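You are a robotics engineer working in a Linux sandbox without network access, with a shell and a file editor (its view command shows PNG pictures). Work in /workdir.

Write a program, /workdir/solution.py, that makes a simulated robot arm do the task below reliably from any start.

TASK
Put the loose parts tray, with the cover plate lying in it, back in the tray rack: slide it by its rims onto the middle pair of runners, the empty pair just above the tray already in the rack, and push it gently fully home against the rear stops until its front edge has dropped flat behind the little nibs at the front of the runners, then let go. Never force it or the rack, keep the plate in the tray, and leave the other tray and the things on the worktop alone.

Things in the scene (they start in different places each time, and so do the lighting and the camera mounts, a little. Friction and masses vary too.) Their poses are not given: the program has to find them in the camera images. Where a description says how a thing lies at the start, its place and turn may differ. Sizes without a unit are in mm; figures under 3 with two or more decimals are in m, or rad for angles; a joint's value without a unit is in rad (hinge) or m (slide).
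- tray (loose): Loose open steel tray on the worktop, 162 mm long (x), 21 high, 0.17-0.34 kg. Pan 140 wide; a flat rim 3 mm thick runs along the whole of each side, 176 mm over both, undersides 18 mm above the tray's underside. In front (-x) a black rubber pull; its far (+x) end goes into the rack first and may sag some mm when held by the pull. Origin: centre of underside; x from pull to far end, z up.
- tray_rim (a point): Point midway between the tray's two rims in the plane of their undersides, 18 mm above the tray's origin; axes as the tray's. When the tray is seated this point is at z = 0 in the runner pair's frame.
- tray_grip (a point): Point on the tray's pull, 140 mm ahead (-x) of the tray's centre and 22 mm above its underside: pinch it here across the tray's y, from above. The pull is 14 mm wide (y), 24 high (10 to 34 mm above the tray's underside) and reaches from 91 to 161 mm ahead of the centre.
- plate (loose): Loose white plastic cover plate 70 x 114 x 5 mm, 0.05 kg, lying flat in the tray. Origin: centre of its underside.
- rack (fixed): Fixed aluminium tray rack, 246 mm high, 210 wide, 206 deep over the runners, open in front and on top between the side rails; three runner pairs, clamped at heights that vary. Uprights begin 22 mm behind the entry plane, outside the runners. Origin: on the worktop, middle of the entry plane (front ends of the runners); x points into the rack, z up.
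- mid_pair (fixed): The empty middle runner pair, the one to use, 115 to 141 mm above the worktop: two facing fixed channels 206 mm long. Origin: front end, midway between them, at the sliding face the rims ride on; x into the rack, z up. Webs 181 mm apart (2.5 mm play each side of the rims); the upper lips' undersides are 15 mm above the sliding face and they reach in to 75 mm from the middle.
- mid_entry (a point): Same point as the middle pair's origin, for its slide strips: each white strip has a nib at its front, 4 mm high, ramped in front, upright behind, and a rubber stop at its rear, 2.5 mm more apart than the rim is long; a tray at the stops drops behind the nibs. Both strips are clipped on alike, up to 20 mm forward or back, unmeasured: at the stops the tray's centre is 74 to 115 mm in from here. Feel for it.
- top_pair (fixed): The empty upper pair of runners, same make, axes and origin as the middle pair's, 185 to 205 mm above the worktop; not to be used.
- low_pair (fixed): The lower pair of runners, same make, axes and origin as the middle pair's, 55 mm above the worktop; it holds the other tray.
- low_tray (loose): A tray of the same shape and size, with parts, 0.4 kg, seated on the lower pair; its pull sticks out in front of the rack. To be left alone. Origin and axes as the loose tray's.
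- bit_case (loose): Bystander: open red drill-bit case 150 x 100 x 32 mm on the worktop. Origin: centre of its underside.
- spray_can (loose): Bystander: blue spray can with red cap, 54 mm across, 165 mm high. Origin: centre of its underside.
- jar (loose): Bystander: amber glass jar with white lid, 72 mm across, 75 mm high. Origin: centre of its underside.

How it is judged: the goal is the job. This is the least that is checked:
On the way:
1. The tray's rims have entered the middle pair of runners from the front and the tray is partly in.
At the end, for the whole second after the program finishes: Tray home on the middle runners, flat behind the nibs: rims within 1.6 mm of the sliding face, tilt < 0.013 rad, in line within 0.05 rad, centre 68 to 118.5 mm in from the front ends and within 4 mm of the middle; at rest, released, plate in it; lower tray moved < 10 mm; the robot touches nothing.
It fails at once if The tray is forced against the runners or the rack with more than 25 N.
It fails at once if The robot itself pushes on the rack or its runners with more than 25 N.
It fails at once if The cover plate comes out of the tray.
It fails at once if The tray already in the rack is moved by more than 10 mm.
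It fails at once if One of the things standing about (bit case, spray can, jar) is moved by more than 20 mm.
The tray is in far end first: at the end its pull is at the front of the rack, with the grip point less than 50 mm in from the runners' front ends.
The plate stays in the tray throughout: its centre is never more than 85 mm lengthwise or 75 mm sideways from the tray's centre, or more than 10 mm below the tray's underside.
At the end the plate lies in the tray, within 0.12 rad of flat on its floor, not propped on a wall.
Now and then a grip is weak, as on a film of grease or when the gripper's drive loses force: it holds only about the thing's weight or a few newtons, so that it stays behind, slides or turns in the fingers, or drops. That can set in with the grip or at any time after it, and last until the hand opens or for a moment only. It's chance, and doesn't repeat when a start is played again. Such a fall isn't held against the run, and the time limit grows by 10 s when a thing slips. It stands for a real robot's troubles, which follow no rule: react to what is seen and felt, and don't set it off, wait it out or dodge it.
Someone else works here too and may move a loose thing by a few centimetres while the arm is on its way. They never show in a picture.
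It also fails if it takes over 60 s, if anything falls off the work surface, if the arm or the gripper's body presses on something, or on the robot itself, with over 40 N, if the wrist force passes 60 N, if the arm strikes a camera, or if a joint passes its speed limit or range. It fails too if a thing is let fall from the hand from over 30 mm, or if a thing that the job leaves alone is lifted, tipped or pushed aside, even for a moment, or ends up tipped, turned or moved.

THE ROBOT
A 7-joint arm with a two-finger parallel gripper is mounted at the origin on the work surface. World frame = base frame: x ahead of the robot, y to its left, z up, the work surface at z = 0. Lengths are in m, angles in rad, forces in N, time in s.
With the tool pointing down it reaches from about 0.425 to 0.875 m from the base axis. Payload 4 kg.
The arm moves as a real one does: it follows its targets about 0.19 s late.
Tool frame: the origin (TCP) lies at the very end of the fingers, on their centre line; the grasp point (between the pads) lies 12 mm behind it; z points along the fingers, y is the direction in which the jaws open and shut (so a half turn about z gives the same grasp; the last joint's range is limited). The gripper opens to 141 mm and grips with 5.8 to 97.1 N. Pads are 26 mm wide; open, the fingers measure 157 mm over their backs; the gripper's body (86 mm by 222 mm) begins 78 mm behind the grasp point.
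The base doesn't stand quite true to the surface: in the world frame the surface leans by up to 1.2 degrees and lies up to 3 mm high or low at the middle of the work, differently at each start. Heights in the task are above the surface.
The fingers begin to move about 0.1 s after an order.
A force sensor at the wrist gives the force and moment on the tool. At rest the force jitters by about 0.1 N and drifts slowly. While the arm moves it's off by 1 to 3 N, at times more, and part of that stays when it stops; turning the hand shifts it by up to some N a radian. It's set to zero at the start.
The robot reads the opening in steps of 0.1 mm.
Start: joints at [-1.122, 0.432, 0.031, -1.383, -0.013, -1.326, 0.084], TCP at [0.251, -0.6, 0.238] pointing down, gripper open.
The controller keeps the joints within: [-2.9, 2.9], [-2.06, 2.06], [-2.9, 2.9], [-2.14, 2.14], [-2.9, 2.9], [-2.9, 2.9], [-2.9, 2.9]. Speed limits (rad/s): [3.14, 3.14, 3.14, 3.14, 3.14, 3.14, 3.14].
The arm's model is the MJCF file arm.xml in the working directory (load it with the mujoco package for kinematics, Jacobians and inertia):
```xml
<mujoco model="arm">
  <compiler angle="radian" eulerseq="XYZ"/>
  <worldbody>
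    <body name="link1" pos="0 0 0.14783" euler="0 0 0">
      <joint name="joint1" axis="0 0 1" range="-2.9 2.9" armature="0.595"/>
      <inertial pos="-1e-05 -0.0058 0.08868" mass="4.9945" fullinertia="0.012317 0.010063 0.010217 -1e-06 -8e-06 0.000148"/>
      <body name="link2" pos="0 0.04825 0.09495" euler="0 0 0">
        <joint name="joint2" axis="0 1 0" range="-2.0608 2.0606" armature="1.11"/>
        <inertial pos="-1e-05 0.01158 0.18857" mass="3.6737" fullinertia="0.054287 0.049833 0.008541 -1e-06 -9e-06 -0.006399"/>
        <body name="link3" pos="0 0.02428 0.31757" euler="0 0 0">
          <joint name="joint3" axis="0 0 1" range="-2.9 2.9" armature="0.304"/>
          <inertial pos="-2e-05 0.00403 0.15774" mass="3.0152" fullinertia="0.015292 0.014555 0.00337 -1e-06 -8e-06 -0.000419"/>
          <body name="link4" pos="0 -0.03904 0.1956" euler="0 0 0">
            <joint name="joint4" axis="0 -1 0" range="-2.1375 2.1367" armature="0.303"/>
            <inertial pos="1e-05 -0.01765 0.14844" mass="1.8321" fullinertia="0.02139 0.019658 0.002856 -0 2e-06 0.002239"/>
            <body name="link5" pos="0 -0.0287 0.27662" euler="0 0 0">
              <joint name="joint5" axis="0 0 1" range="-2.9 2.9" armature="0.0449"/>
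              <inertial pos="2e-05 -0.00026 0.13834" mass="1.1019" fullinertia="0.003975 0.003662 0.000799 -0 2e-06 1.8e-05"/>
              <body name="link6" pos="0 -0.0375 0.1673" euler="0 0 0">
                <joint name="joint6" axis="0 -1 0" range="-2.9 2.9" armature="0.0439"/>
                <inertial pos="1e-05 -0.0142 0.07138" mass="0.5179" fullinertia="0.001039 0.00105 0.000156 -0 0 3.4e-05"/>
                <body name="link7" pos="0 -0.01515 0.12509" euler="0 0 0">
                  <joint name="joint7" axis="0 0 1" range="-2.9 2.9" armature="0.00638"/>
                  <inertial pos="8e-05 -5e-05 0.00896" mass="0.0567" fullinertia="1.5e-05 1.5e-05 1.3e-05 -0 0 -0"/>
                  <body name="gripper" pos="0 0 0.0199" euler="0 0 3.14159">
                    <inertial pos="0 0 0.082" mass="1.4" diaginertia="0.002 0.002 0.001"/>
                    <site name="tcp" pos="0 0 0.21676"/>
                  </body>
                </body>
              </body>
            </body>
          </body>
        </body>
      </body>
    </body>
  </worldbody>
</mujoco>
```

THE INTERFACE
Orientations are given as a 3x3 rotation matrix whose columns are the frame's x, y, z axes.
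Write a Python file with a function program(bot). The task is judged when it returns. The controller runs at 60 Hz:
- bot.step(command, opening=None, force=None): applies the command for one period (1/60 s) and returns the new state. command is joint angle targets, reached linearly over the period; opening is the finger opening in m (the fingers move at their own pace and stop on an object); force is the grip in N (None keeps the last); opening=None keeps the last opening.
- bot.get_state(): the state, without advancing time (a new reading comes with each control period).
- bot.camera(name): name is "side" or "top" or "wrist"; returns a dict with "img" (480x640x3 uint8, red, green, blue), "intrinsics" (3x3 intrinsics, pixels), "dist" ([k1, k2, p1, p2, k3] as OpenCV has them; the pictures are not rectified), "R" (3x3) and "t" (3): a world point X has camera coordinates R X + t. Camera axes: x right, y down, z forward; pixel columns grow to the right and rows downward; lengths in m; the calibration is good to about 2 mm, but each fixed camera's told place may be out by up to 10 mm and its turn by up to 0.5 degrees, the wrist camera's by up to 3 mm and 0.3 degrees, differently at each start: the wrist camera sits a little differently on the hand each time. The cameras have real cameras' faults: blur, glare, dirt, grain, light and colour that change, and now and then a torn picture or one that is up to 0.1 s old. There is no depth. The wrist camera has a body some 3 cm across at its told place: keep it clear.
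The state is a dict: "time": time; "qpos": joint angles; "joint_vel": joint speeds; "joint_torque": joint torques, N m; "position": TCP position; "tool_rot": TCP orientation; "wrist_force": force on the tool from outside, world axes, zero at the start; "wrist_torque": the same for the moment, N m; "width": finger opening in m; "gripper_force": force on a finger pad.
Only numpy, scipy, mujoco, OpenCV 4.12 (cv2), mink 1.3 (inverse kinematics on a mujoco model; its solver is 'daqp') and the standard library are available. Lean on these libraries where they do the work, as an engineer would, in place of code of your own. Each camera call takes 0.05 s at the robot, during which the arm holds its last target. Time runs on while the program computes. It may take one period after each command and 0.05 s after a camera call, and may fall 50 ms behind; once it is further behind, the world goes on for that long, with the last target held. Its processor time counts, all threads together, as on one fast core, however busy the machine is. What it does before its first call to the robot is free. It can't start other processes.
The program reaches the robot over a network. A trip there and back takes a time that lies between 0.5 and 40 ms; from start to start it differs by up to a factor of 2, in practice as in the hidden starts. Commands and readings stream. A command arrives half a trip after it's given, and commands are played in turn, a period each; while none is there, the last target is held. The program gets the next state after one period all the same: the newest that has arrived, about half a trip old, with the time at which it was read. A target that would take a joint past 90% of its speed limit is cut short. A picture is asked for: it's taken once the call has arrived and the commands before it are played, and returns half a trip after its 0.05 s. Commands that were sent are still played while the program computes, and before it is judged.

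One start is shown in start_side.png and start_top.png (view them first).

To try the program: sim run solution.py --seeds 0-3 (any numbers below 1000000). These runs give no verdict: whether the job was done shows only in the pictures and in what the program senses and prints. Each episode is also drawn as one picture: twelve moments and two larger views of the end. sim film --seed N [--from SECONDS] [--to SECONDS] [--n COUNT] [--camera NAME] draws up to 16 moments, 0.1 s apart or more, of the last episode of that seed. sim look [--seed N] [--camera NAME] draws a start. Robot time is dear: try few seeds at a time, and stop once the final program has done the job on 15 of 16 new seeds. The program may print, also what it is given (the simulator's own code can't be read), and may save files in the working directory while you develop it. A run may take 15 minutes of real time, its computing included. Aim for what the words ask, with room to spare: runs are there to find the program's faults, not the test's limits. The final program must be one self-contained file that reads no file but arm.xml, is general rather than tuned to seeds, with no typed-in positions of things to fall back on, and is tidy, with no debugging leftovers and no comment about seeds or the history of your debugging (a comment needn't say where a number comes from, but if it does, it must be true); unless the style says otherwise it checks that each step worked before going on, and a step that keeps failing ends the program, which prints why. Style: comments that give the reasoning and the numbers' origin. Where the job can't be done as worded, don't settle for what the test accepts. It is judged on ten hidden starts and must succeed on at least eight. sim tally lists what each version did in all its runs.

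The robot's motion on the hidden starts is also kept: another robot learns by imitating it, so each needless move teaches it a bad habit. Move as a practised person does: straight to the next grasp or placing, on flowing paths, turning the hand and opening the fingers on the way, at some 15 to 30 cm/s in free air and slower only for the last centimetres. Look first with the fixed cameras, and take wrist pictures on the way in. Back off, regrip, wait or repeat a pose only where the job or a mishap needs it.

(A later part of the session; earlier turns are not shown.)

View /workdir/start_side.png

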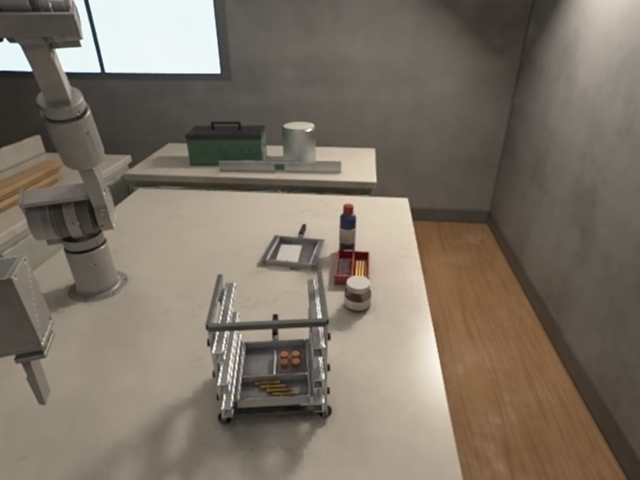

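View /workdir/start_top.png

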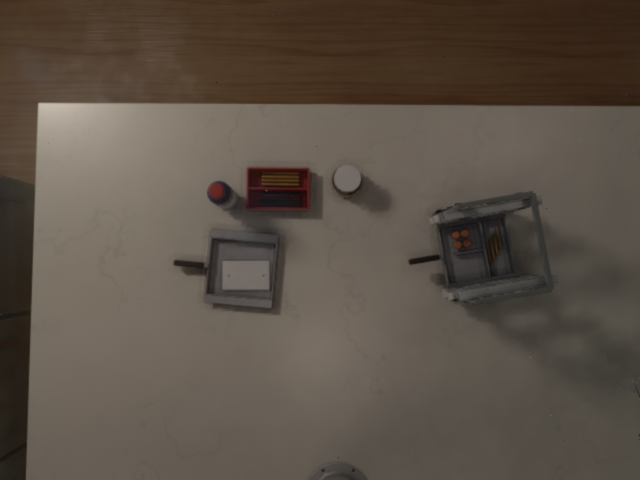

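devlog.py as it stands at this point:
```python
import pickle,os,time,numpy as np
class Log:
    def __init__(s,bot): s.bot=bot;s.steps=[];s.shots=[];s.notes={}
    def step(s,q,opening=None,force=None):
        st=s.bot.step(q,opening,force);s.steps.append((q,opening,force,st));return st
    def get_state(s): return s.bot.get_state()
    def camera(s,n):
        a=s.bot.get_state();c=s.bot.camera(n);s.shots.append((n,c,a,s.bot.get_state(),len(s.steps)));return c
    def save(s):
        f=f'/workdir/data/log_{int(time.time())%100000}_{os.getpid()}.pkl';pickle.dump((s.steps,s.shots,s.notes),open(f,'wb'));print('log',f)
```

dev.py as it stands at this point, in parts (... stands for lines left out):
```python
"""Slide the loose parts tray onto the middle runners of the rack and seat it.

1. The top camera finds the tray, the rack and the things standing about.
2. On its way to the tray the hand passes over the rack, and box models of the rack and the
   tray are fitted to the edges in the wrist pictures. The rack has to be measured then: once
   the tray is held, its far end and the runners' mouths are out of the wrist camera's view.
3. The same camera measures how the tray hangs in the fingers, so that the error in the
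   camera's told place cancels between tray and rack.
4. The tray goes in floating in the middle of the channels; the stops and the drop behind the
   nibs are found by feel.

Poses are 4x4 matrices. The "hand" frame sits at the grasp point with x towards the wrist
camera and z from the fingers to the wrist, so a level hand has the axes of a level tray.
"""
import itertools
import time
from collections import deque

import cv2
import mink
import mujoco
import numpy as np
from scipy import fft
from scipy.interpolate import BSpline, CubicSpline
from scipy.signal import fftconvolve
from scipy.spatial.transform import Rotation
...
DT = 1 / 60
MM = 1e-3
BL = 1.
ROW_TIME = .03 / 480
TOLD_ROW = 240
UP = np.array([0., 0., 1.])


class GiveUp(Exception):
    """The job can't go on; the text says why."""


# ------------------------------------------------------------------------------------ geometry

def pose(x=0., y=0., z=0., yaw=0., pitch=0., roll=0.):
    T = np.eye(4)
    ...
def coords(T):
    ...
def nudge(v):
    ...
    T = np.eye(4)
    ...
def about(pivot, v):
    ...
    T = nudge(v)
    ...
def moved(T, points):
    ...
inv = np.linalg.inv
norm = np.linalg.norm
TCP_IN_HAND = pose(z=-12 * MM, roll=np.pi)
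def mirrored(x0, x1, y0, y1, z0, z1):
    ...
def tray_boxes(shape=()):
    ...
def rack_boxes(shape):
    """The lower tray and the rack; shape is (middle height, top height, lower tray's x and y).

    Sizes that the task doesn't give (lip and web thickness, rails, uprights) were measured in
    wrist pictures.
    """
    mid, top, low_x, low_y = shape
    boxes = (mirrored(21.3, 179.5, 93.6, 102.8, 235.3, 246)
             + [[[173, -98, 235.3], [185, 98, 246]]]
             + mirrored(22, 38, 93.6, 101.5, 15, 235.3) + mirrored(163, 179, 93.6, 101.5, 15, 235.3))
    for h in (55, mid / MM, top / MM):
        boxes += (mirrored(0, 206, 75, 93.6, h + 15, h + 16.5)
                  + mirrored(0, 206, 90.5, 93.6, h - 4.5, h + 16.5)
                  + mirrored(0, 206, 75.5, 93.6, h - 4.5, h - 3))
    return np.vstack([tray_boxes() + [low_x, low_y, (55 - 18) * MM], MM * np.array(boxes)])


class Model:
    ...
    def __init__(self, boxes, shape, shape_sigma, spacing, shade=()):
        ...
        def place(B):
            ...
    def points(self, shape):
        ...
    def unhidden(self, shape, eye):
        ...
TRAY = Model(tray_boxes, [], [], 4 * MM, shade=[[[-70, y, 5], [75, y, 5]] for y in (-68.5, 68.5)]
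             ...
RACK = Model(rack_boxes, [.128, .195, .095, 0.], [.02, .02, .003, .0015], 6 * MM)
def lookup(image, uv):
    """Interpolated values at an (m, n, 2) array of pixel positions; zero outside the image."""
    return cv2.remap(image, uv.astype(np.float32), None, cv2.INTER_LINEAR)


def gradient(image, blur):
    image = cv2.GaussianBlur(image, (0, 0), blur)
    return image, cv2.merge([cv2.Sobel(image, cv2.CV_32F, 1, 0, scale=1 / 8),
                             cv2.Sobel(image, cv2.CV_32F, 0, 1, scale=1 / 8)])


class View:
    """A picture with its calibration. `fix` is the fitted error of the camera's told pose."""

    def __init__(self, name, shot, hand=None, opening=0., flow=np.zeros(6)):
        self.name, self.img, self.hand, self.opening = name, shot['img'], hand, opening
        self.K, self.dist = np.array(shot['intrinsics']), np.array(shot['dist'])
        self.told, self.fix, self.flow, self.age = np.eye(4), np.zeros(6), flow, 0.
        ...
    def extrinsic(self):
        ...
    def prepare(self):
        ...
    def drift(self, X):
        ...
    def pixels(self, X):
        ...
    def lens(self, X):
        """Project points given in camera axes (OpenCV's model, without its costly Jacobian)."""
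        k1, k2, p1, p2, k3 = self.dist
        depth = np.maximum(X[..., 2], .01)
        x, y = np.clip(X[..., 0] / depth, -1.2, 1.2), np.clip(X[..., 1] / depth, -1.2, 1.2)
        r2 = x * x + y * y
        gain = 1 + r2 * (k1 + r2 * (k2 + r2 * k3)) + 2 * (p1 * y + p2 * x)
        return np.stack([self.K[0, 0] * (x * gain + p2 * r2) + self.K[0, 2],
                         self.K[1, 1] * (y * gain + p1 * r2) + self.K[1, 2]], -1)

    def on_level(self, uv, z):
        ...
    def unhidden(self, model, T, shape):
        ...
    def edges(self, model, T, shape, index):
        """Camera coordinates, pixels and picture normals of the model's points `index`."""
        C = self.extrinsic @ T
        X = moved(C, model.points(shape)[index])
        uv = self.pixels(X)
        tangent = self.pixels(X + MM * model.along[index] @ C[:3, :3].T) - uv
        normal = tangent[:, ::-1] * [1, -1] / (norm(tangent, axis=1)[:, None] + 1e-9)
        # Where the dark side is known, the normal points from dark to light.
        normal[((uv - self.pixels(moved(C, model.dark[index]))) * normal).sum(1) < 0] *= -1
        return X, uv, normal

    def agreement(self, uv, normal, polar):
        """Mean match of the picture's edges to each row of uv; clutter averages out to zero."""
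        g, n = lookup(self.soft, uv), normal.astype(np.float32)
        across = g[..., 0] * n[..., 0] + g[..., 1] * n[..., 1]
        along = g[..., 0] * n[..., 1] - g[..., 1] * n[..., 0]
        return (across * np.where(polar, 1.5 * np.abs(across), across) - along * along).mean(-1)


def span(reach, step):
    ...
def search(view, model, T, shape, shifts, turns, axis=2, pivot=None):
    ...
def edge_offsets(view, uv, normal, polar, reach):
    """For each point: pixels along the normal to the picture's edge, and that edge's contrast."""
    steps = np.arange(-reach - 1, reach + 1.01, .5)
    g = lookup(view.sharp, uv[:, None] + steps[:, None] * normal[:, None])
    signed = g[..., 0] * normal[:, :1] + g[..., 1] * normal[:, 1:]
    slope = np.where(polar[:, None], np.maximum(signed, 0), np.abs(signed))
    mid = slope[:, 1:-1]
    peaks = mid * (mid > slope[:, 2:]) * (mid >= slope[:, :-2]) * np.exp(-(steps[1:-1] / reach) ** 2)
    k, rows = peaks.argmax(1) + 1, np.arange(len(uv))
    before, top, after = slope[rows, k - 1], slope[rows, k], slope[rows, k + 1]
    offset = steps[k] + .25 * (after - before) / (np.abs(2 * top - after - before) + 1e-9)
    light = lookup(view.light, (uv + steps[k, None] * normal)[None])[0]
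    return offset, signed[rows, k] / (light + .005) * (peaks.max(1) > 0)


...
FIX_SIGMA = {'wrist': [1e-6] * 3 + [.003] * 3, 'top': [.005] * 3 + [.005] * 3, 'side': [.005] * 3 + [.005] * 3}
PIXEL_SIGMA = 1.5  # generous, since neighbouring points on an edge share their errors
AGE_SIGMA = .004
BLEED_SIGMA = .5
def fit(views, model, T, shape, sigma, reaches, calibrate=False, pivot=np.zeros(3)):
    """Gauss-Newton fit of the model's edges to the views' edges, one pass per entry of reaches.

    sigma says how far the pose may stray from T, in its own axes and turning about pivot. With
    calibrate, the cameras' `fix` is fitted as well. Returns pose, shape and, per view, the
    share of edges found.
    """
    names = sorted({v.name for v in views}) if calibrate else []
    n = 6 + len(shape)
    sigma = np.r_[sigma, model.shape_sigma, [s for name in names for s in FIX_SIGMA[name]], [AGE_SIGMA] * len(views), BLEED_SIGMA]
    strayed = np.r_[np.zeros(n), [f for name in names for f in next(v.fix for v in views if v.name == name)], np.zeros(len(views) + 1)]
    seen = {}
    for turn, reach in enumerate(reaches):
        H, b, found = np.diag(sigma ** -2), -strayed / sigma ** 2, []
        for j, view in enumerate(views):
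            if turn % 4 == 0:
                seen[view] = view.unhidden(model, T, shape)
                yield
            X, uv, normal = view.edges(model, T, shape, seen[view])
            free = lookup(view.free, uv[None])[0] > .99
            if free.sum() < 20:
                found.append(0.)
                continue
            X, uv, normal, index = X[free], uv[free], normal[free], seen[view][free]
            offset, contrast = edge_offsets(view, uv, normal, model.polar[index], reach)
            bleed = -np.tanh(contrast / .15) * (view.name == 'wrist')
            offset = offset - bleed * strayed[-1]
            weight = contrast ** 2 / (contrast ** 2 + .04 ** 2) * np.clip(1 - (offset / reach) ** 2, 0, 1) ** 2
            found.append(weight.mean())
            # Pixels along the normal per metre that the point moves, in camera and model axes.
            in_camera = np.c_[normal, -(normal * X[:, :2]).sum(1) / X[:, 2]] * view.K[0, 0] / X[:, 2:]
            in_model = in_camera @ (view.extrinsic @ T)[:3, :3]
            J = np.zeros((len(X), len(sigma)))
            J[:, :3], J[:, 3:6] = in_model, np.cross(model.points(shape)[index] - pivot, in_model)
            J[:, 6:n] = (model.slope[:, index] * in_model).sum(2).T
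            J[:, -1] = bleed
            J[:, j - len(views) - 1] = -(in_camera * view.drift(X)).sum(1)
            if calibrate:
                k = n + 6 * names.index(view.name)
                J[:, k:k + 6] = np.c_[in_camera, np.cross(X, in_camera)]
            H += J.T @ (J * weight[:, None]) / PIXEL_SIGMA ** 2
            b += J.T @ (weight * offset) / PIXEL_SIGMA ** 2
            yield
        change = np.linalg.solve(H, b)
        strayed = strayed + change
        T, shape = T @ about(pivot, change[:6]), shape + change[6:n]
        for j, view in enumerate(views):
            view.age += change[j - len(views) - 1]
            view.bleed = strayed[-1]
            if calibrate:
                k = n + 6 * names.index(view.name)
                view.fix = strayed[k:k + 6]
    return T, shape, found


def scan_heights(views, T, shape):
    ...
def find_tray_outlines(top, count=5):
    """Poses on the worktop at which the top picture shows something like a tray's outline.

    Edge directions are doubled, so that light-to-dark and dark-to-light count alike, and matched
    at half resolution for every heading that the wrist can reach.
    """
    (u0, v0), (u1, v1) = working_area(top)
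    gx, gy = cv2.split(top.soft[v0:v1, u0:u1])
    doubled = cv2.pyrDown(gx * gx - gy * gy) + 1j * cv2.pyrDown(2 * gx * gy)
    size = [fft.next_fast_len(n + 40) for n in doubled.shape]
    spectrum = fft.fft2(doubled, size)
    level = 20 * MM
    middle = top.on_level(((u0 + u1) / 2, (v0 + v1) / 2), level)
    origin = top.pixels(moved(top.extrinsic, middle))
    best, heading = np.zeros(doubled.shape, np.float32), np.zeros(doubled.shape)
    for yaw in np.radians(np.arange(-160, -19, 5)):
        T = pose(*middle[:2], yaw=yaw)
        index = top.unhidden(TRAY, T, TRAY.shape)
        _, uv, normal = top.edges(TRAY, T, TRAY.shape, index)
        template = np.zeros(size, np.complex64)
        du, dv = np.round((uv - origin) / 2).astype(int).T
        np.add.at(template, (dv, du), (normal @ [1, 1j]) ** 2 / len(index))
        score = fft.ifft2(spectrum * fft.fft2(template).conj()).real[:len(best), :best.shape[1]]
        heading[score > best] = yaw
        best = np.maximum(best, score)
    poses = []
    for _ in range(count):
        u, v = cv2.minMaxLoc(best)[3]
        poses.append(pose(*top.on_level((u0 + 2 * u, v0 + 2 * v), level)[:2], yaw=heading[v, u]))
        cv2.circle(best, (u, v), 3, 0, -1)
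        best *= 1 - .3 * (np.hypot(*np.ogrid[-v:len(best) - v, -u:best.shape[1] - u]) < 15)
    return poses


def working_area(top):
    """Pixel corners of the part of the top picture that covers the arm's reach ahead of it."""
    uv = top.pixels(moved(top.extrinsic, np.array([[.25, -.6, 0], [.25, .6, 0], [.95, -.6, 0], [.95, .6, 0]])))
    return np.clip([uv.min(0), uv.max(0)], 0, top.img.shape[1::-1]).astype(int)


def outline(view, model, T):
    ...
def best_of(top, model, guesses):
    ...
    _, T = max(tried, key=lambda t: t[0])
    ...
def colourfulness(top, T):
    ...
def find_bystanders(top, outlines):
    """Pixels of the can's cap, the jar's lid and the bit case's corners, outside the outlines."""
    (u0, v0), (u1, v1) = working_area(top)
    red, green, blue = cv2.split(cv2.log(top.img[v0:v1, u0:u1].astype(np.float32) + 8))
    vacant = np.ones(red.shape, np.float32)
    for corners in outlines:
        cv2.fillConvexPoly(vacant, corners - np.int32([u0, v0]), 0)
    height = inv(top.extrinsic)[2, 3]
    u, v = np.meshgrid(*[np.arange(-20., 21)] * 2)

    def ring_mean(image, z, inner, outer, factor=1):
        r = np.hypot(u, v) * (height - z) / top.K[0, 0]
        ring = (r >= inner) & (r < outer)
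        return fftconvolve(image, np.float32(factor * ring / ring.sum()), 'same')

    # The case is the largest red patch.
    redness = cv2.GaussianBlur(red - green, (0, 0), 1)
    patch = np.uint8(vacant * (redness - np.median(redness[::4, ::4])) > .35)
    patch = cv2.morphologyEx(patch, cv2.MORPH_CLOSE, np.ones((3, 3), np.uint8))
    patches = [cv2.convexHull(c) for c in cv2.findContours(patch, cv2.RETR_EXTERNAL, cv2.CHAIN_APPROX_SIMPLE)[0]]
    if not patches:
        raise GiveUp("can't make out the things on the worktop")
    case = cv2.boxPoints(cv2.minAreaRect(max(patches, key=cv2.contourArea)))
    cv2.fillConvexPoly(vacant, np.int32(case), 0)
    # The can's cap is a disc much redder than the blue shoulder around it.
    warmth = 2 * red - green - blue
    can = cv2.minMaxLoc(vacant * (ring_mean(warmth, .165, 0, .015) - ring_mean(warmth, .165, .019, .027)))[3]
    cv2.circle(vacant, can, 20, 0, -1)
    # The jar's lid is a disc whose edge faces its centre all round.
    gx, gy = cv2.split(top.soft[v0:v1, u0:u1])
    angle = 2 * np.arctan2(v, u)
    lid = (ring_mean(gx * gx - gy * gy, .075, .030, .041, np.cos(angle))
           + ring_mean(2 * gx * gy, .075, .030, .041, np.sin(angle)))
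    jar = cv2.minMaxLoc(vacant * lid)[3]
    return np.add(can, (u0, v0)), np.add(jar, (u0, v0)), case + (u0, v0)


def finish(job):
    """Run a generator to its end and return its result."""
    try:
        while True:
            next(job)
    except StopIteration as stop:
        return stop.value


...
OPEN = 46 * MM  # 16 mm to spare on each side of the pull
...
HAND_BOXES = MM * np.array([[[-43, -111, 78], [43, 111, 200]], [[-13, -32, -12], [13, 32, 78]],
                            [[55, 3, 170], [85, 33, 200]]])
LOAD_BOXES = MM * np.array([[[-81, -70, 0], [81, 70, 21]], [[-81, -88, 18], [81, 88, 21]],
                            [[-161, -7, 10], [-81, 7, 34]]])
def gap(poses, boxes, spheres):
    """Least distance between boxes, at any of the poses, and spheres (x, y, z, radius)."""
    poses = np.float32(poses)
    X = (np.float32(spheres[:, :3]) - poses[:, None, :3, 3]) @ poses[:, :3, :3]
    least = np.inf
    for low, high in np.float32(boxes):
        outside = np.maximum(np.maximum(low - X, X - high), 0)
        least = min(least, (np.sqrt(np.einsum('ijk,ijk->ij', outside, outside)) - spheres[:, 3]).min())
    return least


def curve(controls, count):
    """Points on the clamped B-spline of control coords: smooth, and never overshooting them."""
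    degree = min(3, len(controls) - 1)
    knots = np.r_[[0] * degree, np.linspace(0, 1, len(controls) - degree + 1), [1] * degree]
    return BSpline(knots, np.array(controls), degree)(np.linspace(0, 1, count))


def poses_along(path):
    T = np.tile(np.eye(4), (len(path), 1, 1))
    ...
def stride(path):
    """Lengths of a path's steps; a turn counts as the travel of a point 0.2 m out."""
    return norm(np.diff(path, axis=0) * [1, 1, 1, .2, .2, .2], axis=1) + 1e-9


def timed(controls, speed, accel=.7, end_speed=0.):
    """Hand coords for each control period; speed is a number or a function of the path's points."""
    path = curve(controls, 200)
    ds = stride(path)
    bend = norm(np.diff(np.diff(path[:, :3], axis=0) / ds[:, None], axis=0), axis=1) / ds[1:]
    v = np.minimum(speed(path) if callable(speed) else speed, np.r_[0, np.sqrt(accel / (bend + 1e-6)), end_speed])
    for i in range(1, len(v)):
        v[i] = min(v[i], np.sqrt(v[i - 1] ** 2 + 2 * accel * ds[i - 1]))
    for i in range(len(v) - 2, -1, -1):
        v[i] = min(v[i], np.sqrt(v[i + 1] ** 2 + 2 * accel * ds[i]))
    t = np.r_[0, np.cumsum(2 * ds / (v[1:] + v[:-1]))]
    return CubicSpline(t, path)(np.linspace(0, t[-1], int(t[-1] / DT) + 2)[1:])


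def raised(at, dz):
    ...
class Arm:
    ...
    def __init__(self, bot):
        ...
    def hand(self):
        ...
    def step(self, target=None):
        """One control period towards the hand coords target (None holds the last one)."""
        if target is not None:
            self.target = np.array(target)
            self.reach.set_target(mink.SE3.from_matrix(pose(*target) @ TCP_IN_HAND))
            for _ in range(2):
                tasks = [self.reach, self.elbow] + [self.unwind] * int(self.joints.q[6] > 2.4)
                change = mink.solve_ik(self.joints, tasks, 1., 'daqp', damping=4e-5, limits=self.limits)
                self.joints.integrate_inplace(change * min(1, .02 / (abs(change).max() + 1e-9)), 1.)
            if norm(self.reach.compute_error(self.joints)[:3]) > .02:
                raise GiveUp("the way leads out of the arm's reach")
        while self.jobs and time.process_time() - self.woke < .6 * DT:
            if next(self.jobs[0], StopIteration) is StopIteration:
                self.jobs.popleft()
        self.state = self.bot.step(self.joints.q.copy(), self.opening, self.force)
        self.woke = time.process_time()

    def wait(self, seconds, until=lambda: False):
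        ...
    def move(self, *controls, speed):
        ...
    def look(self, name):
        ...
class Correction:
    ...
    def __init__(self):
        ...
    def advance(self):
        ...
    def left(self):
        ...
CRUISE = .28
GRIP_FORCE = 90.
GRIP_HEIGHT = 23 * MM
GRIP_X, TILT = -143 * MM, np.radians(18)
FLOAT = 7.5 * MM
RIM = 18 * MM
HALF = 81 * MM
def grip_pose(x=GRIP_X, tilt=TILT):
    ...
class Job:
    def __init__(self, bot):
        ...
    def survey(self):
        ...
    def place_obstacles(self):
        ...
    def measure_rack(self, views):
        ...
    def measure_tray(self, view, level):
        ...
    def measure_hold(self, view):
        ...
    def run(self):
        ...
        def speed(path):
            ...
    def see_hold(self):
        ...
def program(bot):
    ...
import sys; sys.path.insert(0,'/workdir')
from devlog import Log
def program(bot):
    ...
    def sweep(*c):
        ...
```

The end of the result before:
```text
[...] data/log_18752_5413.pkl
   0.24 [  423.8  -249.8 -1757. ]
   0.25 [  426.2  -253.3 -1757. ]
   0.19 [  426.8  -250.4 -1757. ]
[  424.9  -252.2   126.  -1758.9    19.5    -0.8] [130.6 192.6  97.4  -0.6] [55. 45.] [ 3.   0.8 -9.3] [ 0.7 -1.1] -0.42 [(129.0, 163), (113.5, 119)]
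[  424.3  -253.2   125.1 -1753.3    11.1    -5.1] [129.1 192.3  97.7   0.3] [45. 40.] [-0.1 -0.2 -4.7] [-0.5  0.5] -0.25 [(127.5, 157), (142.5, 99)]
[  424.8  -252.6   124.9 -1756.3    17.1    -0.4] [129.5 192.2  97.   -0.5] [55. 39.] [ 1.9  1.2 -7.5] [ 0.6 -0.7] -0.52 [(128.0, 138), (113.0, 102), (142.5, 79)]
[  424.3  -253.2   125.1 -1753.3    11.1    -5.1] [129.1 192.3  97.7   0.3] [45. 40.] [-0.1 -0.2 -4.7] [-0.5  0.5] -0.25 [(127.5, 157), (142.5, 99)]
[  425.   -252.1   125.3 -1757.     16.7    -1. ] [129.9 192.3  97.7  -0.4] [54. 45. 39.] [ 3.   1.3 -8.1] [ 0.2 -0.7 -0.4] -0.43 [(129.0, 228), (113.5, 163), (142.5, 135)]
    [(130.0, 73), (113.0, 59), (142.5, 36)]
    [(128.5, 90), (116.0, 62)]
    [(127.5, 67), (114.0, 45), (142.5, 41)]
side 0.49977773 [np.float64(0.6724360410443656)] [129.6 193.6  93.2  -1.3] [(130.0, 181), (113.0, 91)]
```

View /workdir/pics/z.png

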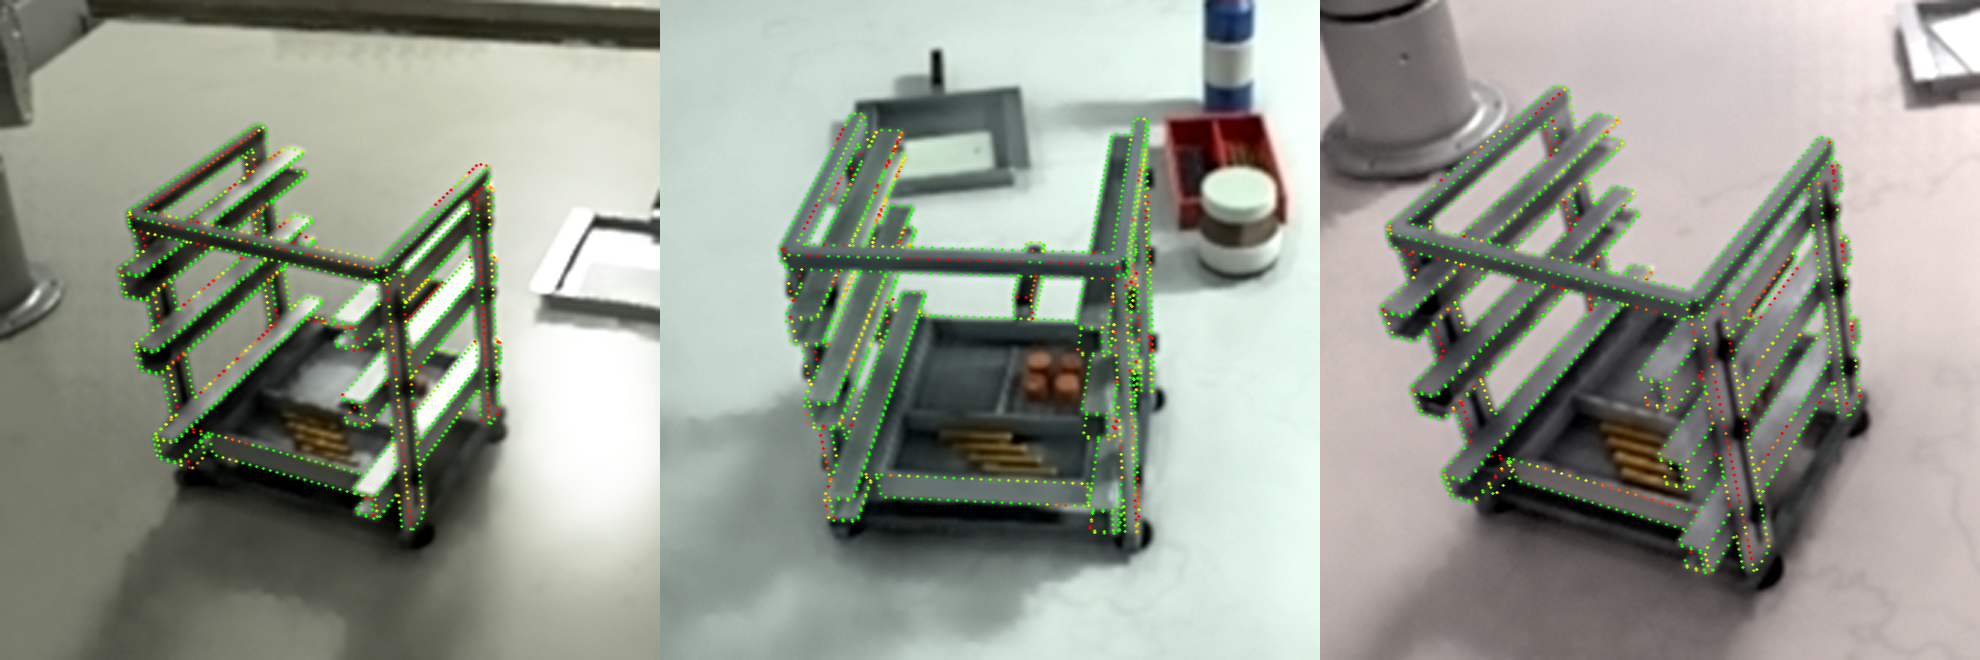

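```bash
cd /workdir; cat > solution.py <<'E'
"""Slide the loose parts tray onto the middle runners of the rack and seat it.

1. The fixed cameras find the tray, the rack and the things standing about.
2. On its way to the tray the hand passes over the rack, and box models of the rack and the
   tray are fitted to the edges in the wrist pictures. The rack has to be measured then: once
   the tray is held, its far end and the runners' mouths are out of the wrist camera's view.
3. The same camera measures how the tray hangs in the fingers, so the error in the camera's
   told place cancels between tray and rack.
4. The rims enter in the middle of the channels' height and are then lowered onto the nibs.
   The stops, and the drop behind the nibs, are found by feel.

Poses are 4x4 matrices; "coords" are (x, y, z, yaw, pitch, roll). The hand frame sits at the
grasp point, with x towards the wrist camera and z from the fingers to the wrist, so an upright
hand has the axes of a level tray. The lane frame is the rack's, raised to the height of a
seated tray's origin.
"""
import itertools
import time
from collections import deque

import cv2
import mink
import mujoco
import numpy as np
from numpy.linalg import inv, norm
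from scipy import fft
from scipy.interpolate import BSpline, CubicSpline
from scipy.signal import fftconvolve
from scipy.spatial.transform import Rotation

cv2.setNumThreads(1)  # the time of all threads is charged, so more of them gain nothing

DT = 1 / 60
MM = 1e-3


class GiveUp(Exception):
    """The job can't go on; the text says why."""


# ------------------------------------------------------------------------------------ geometry

def pose(x=0., y=0., z=0., yaw=0., pitch=0., roll=0.):
    T = np.eye(4)
    T[:3, :3] = Rotation.from_euler('ZYX', [yaw, pitch, roll]).as_matrix()
    T[:3, 3] = x, y, z
    return T


def coords(T):
    """Inverse of pose(). Yaw is cut at +90 degrees, a heading that this job never needs."""
    yaw, pitch, roll = Rotation.from_matrix(T[:3, :3]).as_euler('ZYX')
    return np.r_[T[:3, 3], yaw - 2 * np.pi * (yaw > np.pi / 2), pitch, roll]


def nudge(v, pivot=np.zeros(3)):
    """Pose of a shift v[:3] and a turn v[3:] (a rotation vector) about a pivot."""
    T = np.eye(4)
    T[:3, :3] = cv2.Rodrigues(np.array(v[3:6], float))[0]
    T[:3, 3] = v[:3] + pivot - T[:3, :3] @ pivot
    return T


def moved(T, points):
    return np.asarray(points) @ T[:3, :3].T + T[:3, 3]


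def raised(at, dz):
    return at + np.r_[0, 0, dz, 0, 0, 0]


def span(reach, step):
    return np.arange(-reach, reach + step / 2, step)


def mirrored(x0, x1, y0, y1, z0, z1):
    """A box and its mirror image in y, each as [low corner, high corner]."""
    return [[[x0, y0, z0], [x1, y1, z1]], [[x0, -y1, z0], [x1, -y0, z1]]]


def corners(box):
    return np.array(list(itertools.product(*np.transpose(box))))


TCP_IN_HAND = pose(z=-12 * MM, roll=np.pi)
HALF = 81 * MM  # half the tray's length
RIM = 18 * MM   # the rims' undersides above the tray's origin
TRAY_BOXES = MM * np.array([[[-161, -7, 10], [-91, 7, 34]], [[-81, -70, 0], [81, 70, 21]]]
                           + mirrored(-81, 81, 67, 88, 18, 21))  # pull, pan, rims


def rack_boxes(shape):
    """The lower tray and the rack; shape is (middle height, top height, lower tray's x and y).

    The sizes of rails, uprights, webs and lips are as fitted to wrist pictures.
    """
    mid, top, low_x, low_y = shape
    boxes = (mirrored(22, 177, 94, 103, 234.5, 246) + [[[171.7, -98, 235.5], [182.3, 98, 246]]]
             + mirrored(23, 42, 94, 101.7, 15, 234.5) + mirrored(157, 176, 94, 101.7, 15, 234.5))
    for h in (55, mid / MM, top / MM):
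        boxes += (mirrored(0, 206, 75.5, 94, h + 15, h + 16.5)
                  + mirrored(0, 206, 90.5, 94, h - 4.5, h + 16.5)
                  + mirrored(0, 206, 75.5, 94, h - 4.5, h - 3))
    return np.vstack([TRAY_BOXES + [low_x, low_y, 55 * MM - RIM], MM * np.array(boxes)])


class Model:
    """Points along the outside edges of a union of boxes, the first of which is a tray's pull.

    boxes is a function of some shape numbers. shade adds lines, in that tray's frame, that
    border the dark inside of its pan. These and the pull's edges are "polar": their dark side
    is known, which helps to tell them from the edges of cast shadows.
    """

    def __init__(self, boxes, shape, shape_sigma, spacing, shade):
        self.boxes, self.shape, self.shape_sigma = boxes, np.array(shape), np.array(shape_sigma)
        B, eye = boxes(self.shape), np.eye(3)
        rows = []
        for i, axis in itertools.product(range(len(B)), range(3)):
            length = B[i, 1, axis] - B[i, 0, axis]
            count = max(2, round(length / spacing)) if length > 8 * MM else 0
            for k, a, b in itertools.product(range(count), (0, 1), (0, 1)):
                rows.append([i, axis, *np.roll([(k + .5) / count, a, b], axis)])
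        rows = np.array(rows)
        box, axis, share = rows[:, 0].astype(int), rows[:, 1].astype(int), rows[:, 2:]
        # A true outside edge has material in just one of the four quarters around it.
        on_edges, filled = B[box, 0] + share * (B[box, 1] - B[box, 0]), 0
        for a, b in itertools.product((-.4 * MM, .4 * MM), repeat=2):
            probe = (on_edges + a * eye[(axis + 1) % 3] + b * eye[(axis + 2) % 3])[:, None]
            filled = filled + ((probe > B[:, 0]) & (probe < B[:, 1])).all(2).any(1)
        box, axis, share = box[filled == 1], axis[filled == 1], share[filled == 1]
        lines = [np.linspace(a, b, round(norm(b - a) / spacing)) for a, b in MM * np.array(shade)]

        def place(B):
            return np.vstack([B[box, 0] + share * (B[box, 1] - B[box, 0]),
                              np.vstack(lines) + B[0, 0] - TRAY_BOXES[0, 0]])

        self.base = place(B)
        self.slope = np.reshape([(place(boxes(self.shape + MM * e)) - self.base) / MM
                                 for e in np.eye(len(shape))], (len(shape), *self.base.shape))
        self.along = np.vstack([eye[axis]] + [np.gradient(line, axis=0) / spacing for line in lines])
        self.is_shade = np.arange(len(self.base)) >= len(box)
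        self.polar = self.is_shade.copy()
        self.polar[:len(box)] = box == 0
        self.dark = np.where(self.is_shade[:, None], B[1].mean(0), B[0].mean(0))

    def points(self, shape):
        return self.base + np.tensordot(shape - self.shape, self.slope, 1)

    def unhidden(self, shape, eye):
        """Indices of the points that no box hides from an eye in the model's frame (slab test)."""
        X = np.float32(self.points(shape))
        B = np.float32(self.boxes(shape) + [[.2 * MM], [-.2 * MM]])
        near, far = np.float32(0), np.float32(1)
        for a in range(3):
            rate = 1 / (np.float32(eye[a]) - X[:, a] + np.float32(1e-9))
            t0, t1 = (B[:, 0, a, None] - X[:, a]) * rate, (B[:, 1, a, None] - X[:, a]) * rate
            near, far = np.maximum(near, np.minimum(t0, t1)), np.minimum(far, np.maximum(t0, t1))
        return np.flatnonzero(~(near < far).any(0) | self.is_shade)


# The dark inside begins at the front wall's top, and elsewhere just above the floor (as
# measured in wrist pictures). The racked tray's dividers leave only the first of these lines.
SHADE = [[[-80, -62, 21], [-80, 62, 21]], [[79.5, -62, 5], [79.5, 62, 5]],
         [[-70, -68.5, 5], [75, -68.5, 5]], [[-70, 68.5, 5], [75, 68.5, 5]]]
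TRAY = Model(lambda shape: TRAY_BOXES, [], [], 4 * MM, SHADE)
# The shape starts in the middle of the task's ranges.
RACK = Model(rack_boxes, [.128, .195, .0945, 0.], [.02, .02, .002, .0015], 6 * MM, SHADE[:1])


# -------------------------------------------------------------------------------------- vision
# The long routines are generators, so that they can run in slices between control periods.

def finish(job):
    """Run a generator to its end and return its result."""
    try:
        while True:
            next(job)
    except StopIteration as stop:
        return stop.value


def lookup(image, uv):
    """Interpolated values at an (m, n, 2) array of pixel positions; zero outside the image."""
    return cv2.remap(image, np.float32(uv), None, cv2.INTER_LINEAR)


def gradient(image, blur):
    """The smoothed image and its gradient."""
    image = cv2.GaussianBlur(image, (0, 0), blur)
    return image, cv2.merge([cv2.Sobel(image, cv2.CV_32F, 1, 0, scale=1 / 8),
                             cv2.Sobel(image, cv2.CV_32F, 0, 1, scale=1 / 8)])


BODY_ROW = 306  # the gripper fills the wrist picture from about this row down


class View:
    """A picture with its calibration. `fix` is the fitted error of the camera's told pose."""

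    def __init__(self, name, shot):
        self.name, self.img = name, shot['img']
        self.K, self.dist = np.array(shot['intrinsics']), np.array(shot['dist'])
        self.told, self.fix = np.eye(4), np.zeros(6)
        self.told[:3, :3], self.told[:3, 3] = shot['R'], shot['t']
        self.free = np.zeros(self.img.shape[:2], np.float32)  # 1 where the scene can be seen
        self.free[4:BODY_ROW if name == 'wrist' else -4, 4:-4] = 1

    @property
    def extrinsic(self):
        return nudge(self.fix) @ self.told

    def hide(self, to_camera, boxes):
        """Leave out the parts of the picture that these boxes cover."""
        for box in boxes:
            uv = self.pixels(moved(to_camera, corners(box)))
            cv2.fillConvexPoly(self.free, cv2.convexHull(np.int32(uv.round())), 0)

    def is_torn(self):
        """A tear is a jump from one row to the next, which the lens's blur rules out otherwise."""
        jump = np.abs(np.diff(np.float32(self.img[:BODY_ROW, ::2, 1]), axis=0))
        lone = (np.maximum(jump[1:-1] - jump[2:] - jump[:-2], 0) ** 2).mean(1)
        return lone.max() > 40 * np.median(lone) + 1

    def prepare(self):
        grey = cv2.cvtColor(np.float32(self.img), cv2.COLOR_RGB2GRAY) / 255
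        blur = 1. if self.name == 'wrist' else .65  # the fixed cameras' pictures are sharper
        # Blur mixes light, not grey values: edges sit truest in the roughly linearised picture.
        self.light, self.sharp = gradient(grey * grey, blur)
        yield
        # For searching: relative contrast, levelled off so that faint edges count as well.
        _, soft = gradient(cv2.log(grey + .03), 1.5 * blur)
        self.soft = soft * (self.free / (cv2.magnitude(*cv2.split(soft)) + .012))[..., None]
        yield

    def pixels(self, X):
        """Project points given in camera axes (OpenCV's model, without its costly Jacobian)."""
        k1, k2, p1, p2, k3 = self.dist
        depth = np.maximum(X[..., 2], .01)
        x, y = np.clip(X[..., 0] / depth, -1.2, 1.2), np.clip(X[..., 1] / depth, -1.2, 1.2)
        r2 = x * x + y * y
        gain = 1 + r2 * (k1 + r2 * (k2 + r2 * k3)) + 2 * (p1 * y + p2 * x)
        return np.stack([self.K[0, 0] * (x * gain + p2 * r2) + self.K[0, 2],
                         self.K[1, 1] * (y * gain + p1 * r2) + self.K[1, 2]], -1)

    def on_level(self, uv, z, frame=np.eye(4)):
        """The point, in a frame, that is seen at a pixel and lies at height z in that frame."""
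        ray = cv2.undistortPoints(np.array([[uv]], float), self.K, self.dist)[0, 0]
        camera = inv(self.extrinsic @ frame)
        ray = camera[:3, :3] @ np.r_[ray, 1]
        return camera[:3, 3] + ray * (z - camera[2, 3]) / ray[2]

    def stay_on(self, old, new):
        """Set `fix` so that a thing at pose new shows where it showed at pose old."""
        error = self.extrinsic @ old @ inv(self.told @ new)
        self.fix = np.r_[error[:3, 3], cv2.Rodrigues(error[:3, :3])[0].ravel()]

    def unhidden(self, model, T, shape):
        return model.unhidden(shape, inv(self.extrinsic @ T)[:3, 3])

    def edges(self, model, T, shape, index):
        """Camera coordinates, pixels and picture normals of the model's points `index`."""
        C = self.extrinsic @ T
        X = moved(C, model.points(shape)[index])
        uv = self.pixels(X)
        tangent = self.pixels(X + MM * model.along[index] @ C[:3, :3].T) - uv
        normal = tangent[:, ::-1] * [1, -1] / (norm(tangent, axis=1)[:, None] + 1e-9)
        # On polar edges the normal points from dark to light.
        normal[((uv - self.pixels(moved(C, model.dark[index]))) * normal).sum(1) < 0] *= -1
        return X, uv, normal

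    def agreement(self, uv, normal, polar):
        """Mean match of the picture's edges to each row of uv; clutter averages out to zero."""
        g, n = lookup(self.soft, uv), np.float32(normal)
        across = g[..., 0] * n[..., 0] + g[..., 1] * n[..., 1]
        along = g[..., 0] * n[..., 1] - g[..., 1] * n[..., 0]
        return (across * np.where(polar, 1.5 * np.abs(across), across) - along * along).mean(-1)

    def edge_offsets(self, uv, normal, polar, reach):
        """For each point: pixels along the normal to the picture's edge, and that edge's contrast."""
        steps = span(reach + 1, .5)
        g = lookup(self.sharp, uv[:, None] + steps[:, None] * normal[:, None])
        signed = g[..., 0] * normal[:, :1] + g[..., 1] * normal[:, 1:]
        slope = np.where(polar[:, None], np.maximum(signed, 0), np.abs(signed))
        mid = slope[:, 1:-1]
        peaks = mid * (mid > slope[:, 2:]) * (mid >= slope[:, :-2]) * np.exp(-(steps[1:-1] / reach) ** 2)
        k, rows = peaks.argmax(1) + 1, np.arange(len(uv))
        before, top, after = slope[rows, k - 1], slope[rows, k], slope[rows, k + 1]
        offset = steps[k] + .25 * (after - before) / (np.abs(2 * top - after - before) + 1e-9)
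        light = lookup(self.light, (uv + steps[k, None] * normal)[None])[0]
        return offset, signed[rows, k] / (light + .005) * (peaks.max(1) > 0)


def search(views, model, T, shape, shifts, turns=(0,), axis=2, pivot=None):
    """Try the model turned about one of its axes and shifted along the two others.

    shifts holds the values to try for each of those two. Returns the best (score, pose).
    """
    plane = [a for a in range(3) if a != axis]
    shifts = np.float32(list(itertools.product(*shifts)))
    pivot = model.base.mean(0) if pivot is None else pivot
    best, seen = (-np.inf, T), {}
    for k, turn in enumerate(turns):
        turned, scores = T @ nudge(np.r_[0, 0, 0, turn * np.eye(3)[axis]], pivot), np.zeros(len(shifts))
        for view in views:
            if k % 12 == 0:
                index = view.unhidden(model, turned, shape)
                seen[view] = index[::max(1, len(index) // 200)]
            X, uv, normal = view.edges(model, turned, shape, seen[view])
            axes = (view.extrinsic @ turned)[:3, plane].T
            rates = np.float32([(view.pixels(X + MM * a) - uv).ravel() / MM for a in axes])
            for i in range(0, len(shifts), 600):
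                tried = np.float32(uv) + (shifts[i:i + 600] @ rates).reshape(-1, *uv.shape)
                scores[i:i + 600] += view.agreement(tried, normal, model.polar[seen[view]]) / len(views)
                yield
        if scores.max() > best[0]:
            best = scores.max(), turned @ pose(*np.insert(shifts[scores.argmax()], axis, 0))
    return best


# Expected errors of the told camera poses: for the fixed ones, about half the task's bounds.
# A shift of the wrist camera is held at zero: it moves rack and held tray alike, and so does no
# harm. Its roll also takes up the error in the hand's own heading, measured at up to 0.015 rad.
FIX_SIGMA = {'top': [.005] * 6, 'side': [.005] * 6, 'wrist': [1e-6] * 3 + [.004, .004, .01]}
PIXEL_SIGMA = 1.5  # generous, since neighbouring points on an edge share their errors
BLEED_SIGMA = .5   # pixels by which the wrist camera's light areas spread into dark ones


def fit(views, model, T, shape, sigma, reaches, pivot=np.zeros(3), calibrate=False):
    """Gauss-Newton fit of the model's edges to the views' edges, one pass per entry of reaches.

    sigma says how far the pose may stray from T, in its own axes and turning about pivot. With
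    calibrate, each camera's `fix` is fitted as well. Returns pose, shape and the share of the
    edges that was found.
    """
    fixes = {view.name: view.fix for view in views} if calibrate else {}
    n = 6 + len(shape)
    slots = {name: slice(n + 6 * i, n + 6 * i + 6) for i, name in enumerate(fixes)}
    sigma = np.concatenate([sigma, model.shape_sigma, *map(FIX_SIGMA.get, fixes), [BLEED_SIGMA]])
    strayed = np.concatenate([np.zeros(6), shape - model.shape, *fixes.values(), [0]])
    seen = {}
    for turn, reach in enumerate(reaches):
        H, b, found = np.diag(sigma ** -2), -strayed / sigma ** 2, 0.
        for view in views:
            if turn % 4 == 0:
                seen[view] = view.unhidden(model, T, shape)
                yield
            X, uv, normal = view.edges(model, T, shape, seen[view])
            free = lookup(view.free, uv[None])[0] > .99
            if free.sum() < 20:
                continue
            X, uv, normal, index = X[free], uv[free], normal[free], seen[view][free]
            offset, contrast = view.edge_offsets(uv, normal, model.polar[index], reach)
            bleed = -np.tanh(contrast / .15) * (view.name == 'wrist')
            offset = offset - bleed * strayed[-1]
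            weight = contrast ** 2 / (contrast ** 2 + .04 ** 2) * np.clip(1 - (offset / reach) ** 2, 0, 1) ** 2
            found += weight.mean() / len(views)
            # Pixels along the normal per metre that the point moves, in camera and model axes.
            in_camera = np.c_[normal, -(normal * X[:, :2]).sum(1) / X[:, 2]] * view.K[0, 0] / X[:, 2:]
            in_model = in_camera @ (view.extrinsic @ T)[:3, :3]
            J = np.zeros((len(X), len(sigma)))
            J[:, :3], J[:, 3:6] = in_model, np.cross(model.points(shape)[index] - pivot, in_model)
            J[:, 6:n], J[:, -1] = (model.slope[:, index] * in_model).sum(2).T, bleed
            if calibrate:
                J[:, slots[view.name]] = np.c_[in_camera, np.cross(X, in_camera)]
            H += J.T @ (J * weight[:, None]) / PIXEL_SIGMA ** 2
            b += J.T @ (weight * offset) / PIXEL_SIGMA ** 2
            yield
        change = np.linalg.solve(H, b)
        strayed = strayed + change
        T, shape = T @ nudge(change[:6], pivot), shape + change[6:n]
        for view in views if calibrate else ():
            view.fix = strayed[slots[view.name]]
    return T, shape, found


def scan_heights(views, T, shape):
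    """Set the top and middle pairs to the heights, within their ranges, that match best."""
    shape = shape.copy()
    for k, low, high in ((1, .184, .206), (0, .114, .142)):
        heights, scores = np.arange(low, high, .5 * MM), 0
        for view in views:
            index = view.unhidden(RACK, T, shape)
            index = index[RACK.slope[k, index, 2] > .5]
            X, _, normal = view.edges(RACK, T, shape, index)
            uv = view.pixels(X + (heights - shape[k])[:, None, None] * (view.extrinsic @ T)[:3, 2])
            scores = scores + len(index) * view.agreement(uv, normal, False)
            yield
        shape[k] = heights[np.argmax(scores)]
    return shape


def working_area(top):
    """Pixel corners of the part of the top picture that covers the arm's reach ahead of it."""
    uv = top.pixels(moved(top.extrinsic, corners([[.25, -.6, 0], [.95, .6, 0]])))
    return np.clip([uv.min(0), uv.max(0)], 0, top.img.shape[1::-1]).astype(int)


def find_tray_outlines(top, count=5):
    """Poses on the worktop at which the top picture shows something like a tray's outline.

    Edge directions are doubled, so that light-to-dark and dark-to-light count alike, and matched
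    at half resolution for every heading that the wrist can take with its camera over the tray.
    """
    (u0, v0), (u1, v1) = working_area(top)
    gx, gy = cv2.split(top.soft[v0:v1, u0:u1])
    doubled = cv2.pyrDown(gx * gx - gy * gy) + 1j * cv2.pyrDown(2 * gx * gy)
    size = [fft.next_fast_len(n + 40) for n in doubled.shape]
    spectrum = fft.fft2(doubled, size)
    middle = top.on_level(((u0 + u1) / 2, (v0 + v1) / 2), RIM)
    origin = top.pixels(moved(top.extrinsic, middle))
    best, heading = np.zeros(doubled.shape, np.float32), np.zeros(doubled.shape)
    for yaw in np.radians(np.arange(-145, -19, 5)):
        T = pose(*middle[:2], yaw=yaw)
        index = top.unhidden(TRAY, T, TRAY.shape)
        _, uv, normal = top.edges(TRAY, T, TRAY.shape, index)
        template = np.zeros(size, np.complex64)
        du, dv = np.round((uv - origin) / 2).astype(int).T
        np.add.at(template, (dv, du), (normal @ [1, 1j]) ** 2 / len(index))
        score = fft.ifft2(spectrum * fft.fft2(template).conj()).real[:len(best), :best.shape[1]]
        heading[score > best] = yaw
        best = np.maximum(best, score)
    poses = []
    for _ in range(count):
        u, v = cv2.minMaxLoc(best)[3]
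        poses.append(pose(*top.on_level((u0 + 2 * u, v0 + 2 * v), RIM)[:2], yaw=heading[v, u]))
        # Go on to other places, but leave a strong rival close by its chance.
        away = np.hypot(*np.ogrid[-v:len(best) - v, -u:best.shape[1] - u])
        best *= (away > 3) * np.where(away < 15, .7, 1)
    return poses


def holds_parts(top, T):
    """Whether a tray at T has the racked tray's orange and brass parts in it."""
    line = span(.06, .003)
    floor = np.array(list(itertools.product(line, line, [.03])))
    colour = np.log(lookup(top.img, top.pixels(moved(top.extrinsic @ T, floor))[None])[0] + 8.)
    warmth = colour[:, 0] - colour[:, 2]
    return np.percentile(warmth, 97) - np.median(warmth) > .15


def best_of(top, model, guesses, what):
    """The model's best pose near any of the guesses."""
    tried = [finish(search([top], model, T, model.shape, [span(.02, .004)] * 2, span(.07, .07))) for T in guesses]
    score, T = max(tried, key=lambda t: t[0], default=(0, None))
    if score < .2:
        raise GiveUp(f"can't find {what} in the top picture")
    return finish(search([top], model, T, model.shape, [span(.008, .002)] * 2, span(.08, .02)))[1]


def find_bystanders(top, known):
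    """Pixels of the can's cap, the jar's lid and the bit case's corners.

    known lists the (model, pose) of things whose part of the picture is left out.
    """
    (u0, v0), (u1, v1) = working_area(top)
    red, green, blue = cv2.split(cv2.log(np.float32(top.img[v0:v1, u0:u1]) + 8))
    vacant = np.ones(red.shape, np.float32)
    for model, T in known:
        uv = top.pixels(moved(top.extrinsic @ T, model.base)) - (u0, v0)
        cv2.fillConvexPoly(vacant, cv2.convexHull(np.int32(uv)), 0)
    height = inv(top.extrinsic)[2, 3]
    u, v = np.meshgrid(*[span(20, 1.)] * 2)

    def ring_mean(image, z, inner, outer, factor=1):
        r = np.hypot(u, v) * (height - z) / top.K[0, 0]
        ring = (r >= inner) & (r < outer)
        return fftconvolve(image, np.float32(factor * ring / ring.sum()), 'same')

    # The case is the largest red patch.
    redness = cv2.GaussianBlur(red - green, (0, 0), 1)
    patch = np.uint8(vacant * (redness - np.median(redness[::4, ::4])) > .35)
    patch = cv2.morphologyEx(patch, cv2.MORPH_CLOSE, np.ones((3, 3), np.uint8))
    patches = [cv2.convexHull(c) for c in cv2.findContours(patch, cv2.RETR_EXTERNAL, cv2.CHAIN_APPROX_SIMPLE)[0]]
    if not patches:
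        raise GiveUp("can't make out the things on the worktop")
    case = cv2.boxPoints(cv2.minAreaRect(max(patches, key=cv2.contourArea)))
    cv2.fillConvexPoly(vacant, np.int32(case), 0)
    # The can's cap is a disc much redder than the blue shoulder around it.
    warmth = 2 * red - green - blue
    can = cv2.minMaxLoc(vacant * (ring_mean(warmth, .165, 0, .015) - ring_mean(warmth, .165, .019, .027)))[3]
    cv2.circle(vacant, can, 20, 0, -1)
    # The jar's lid is a disc whose edge faces its centre all round.
    gx, gy = cv2.split(top.soft[v0:v1, u0:u1])
    angle = 2 * np.arctan2(v, u)
    lid = (ring_mean(gx * gx - gy * gy, .075, .030, .041, np.cos(angle))
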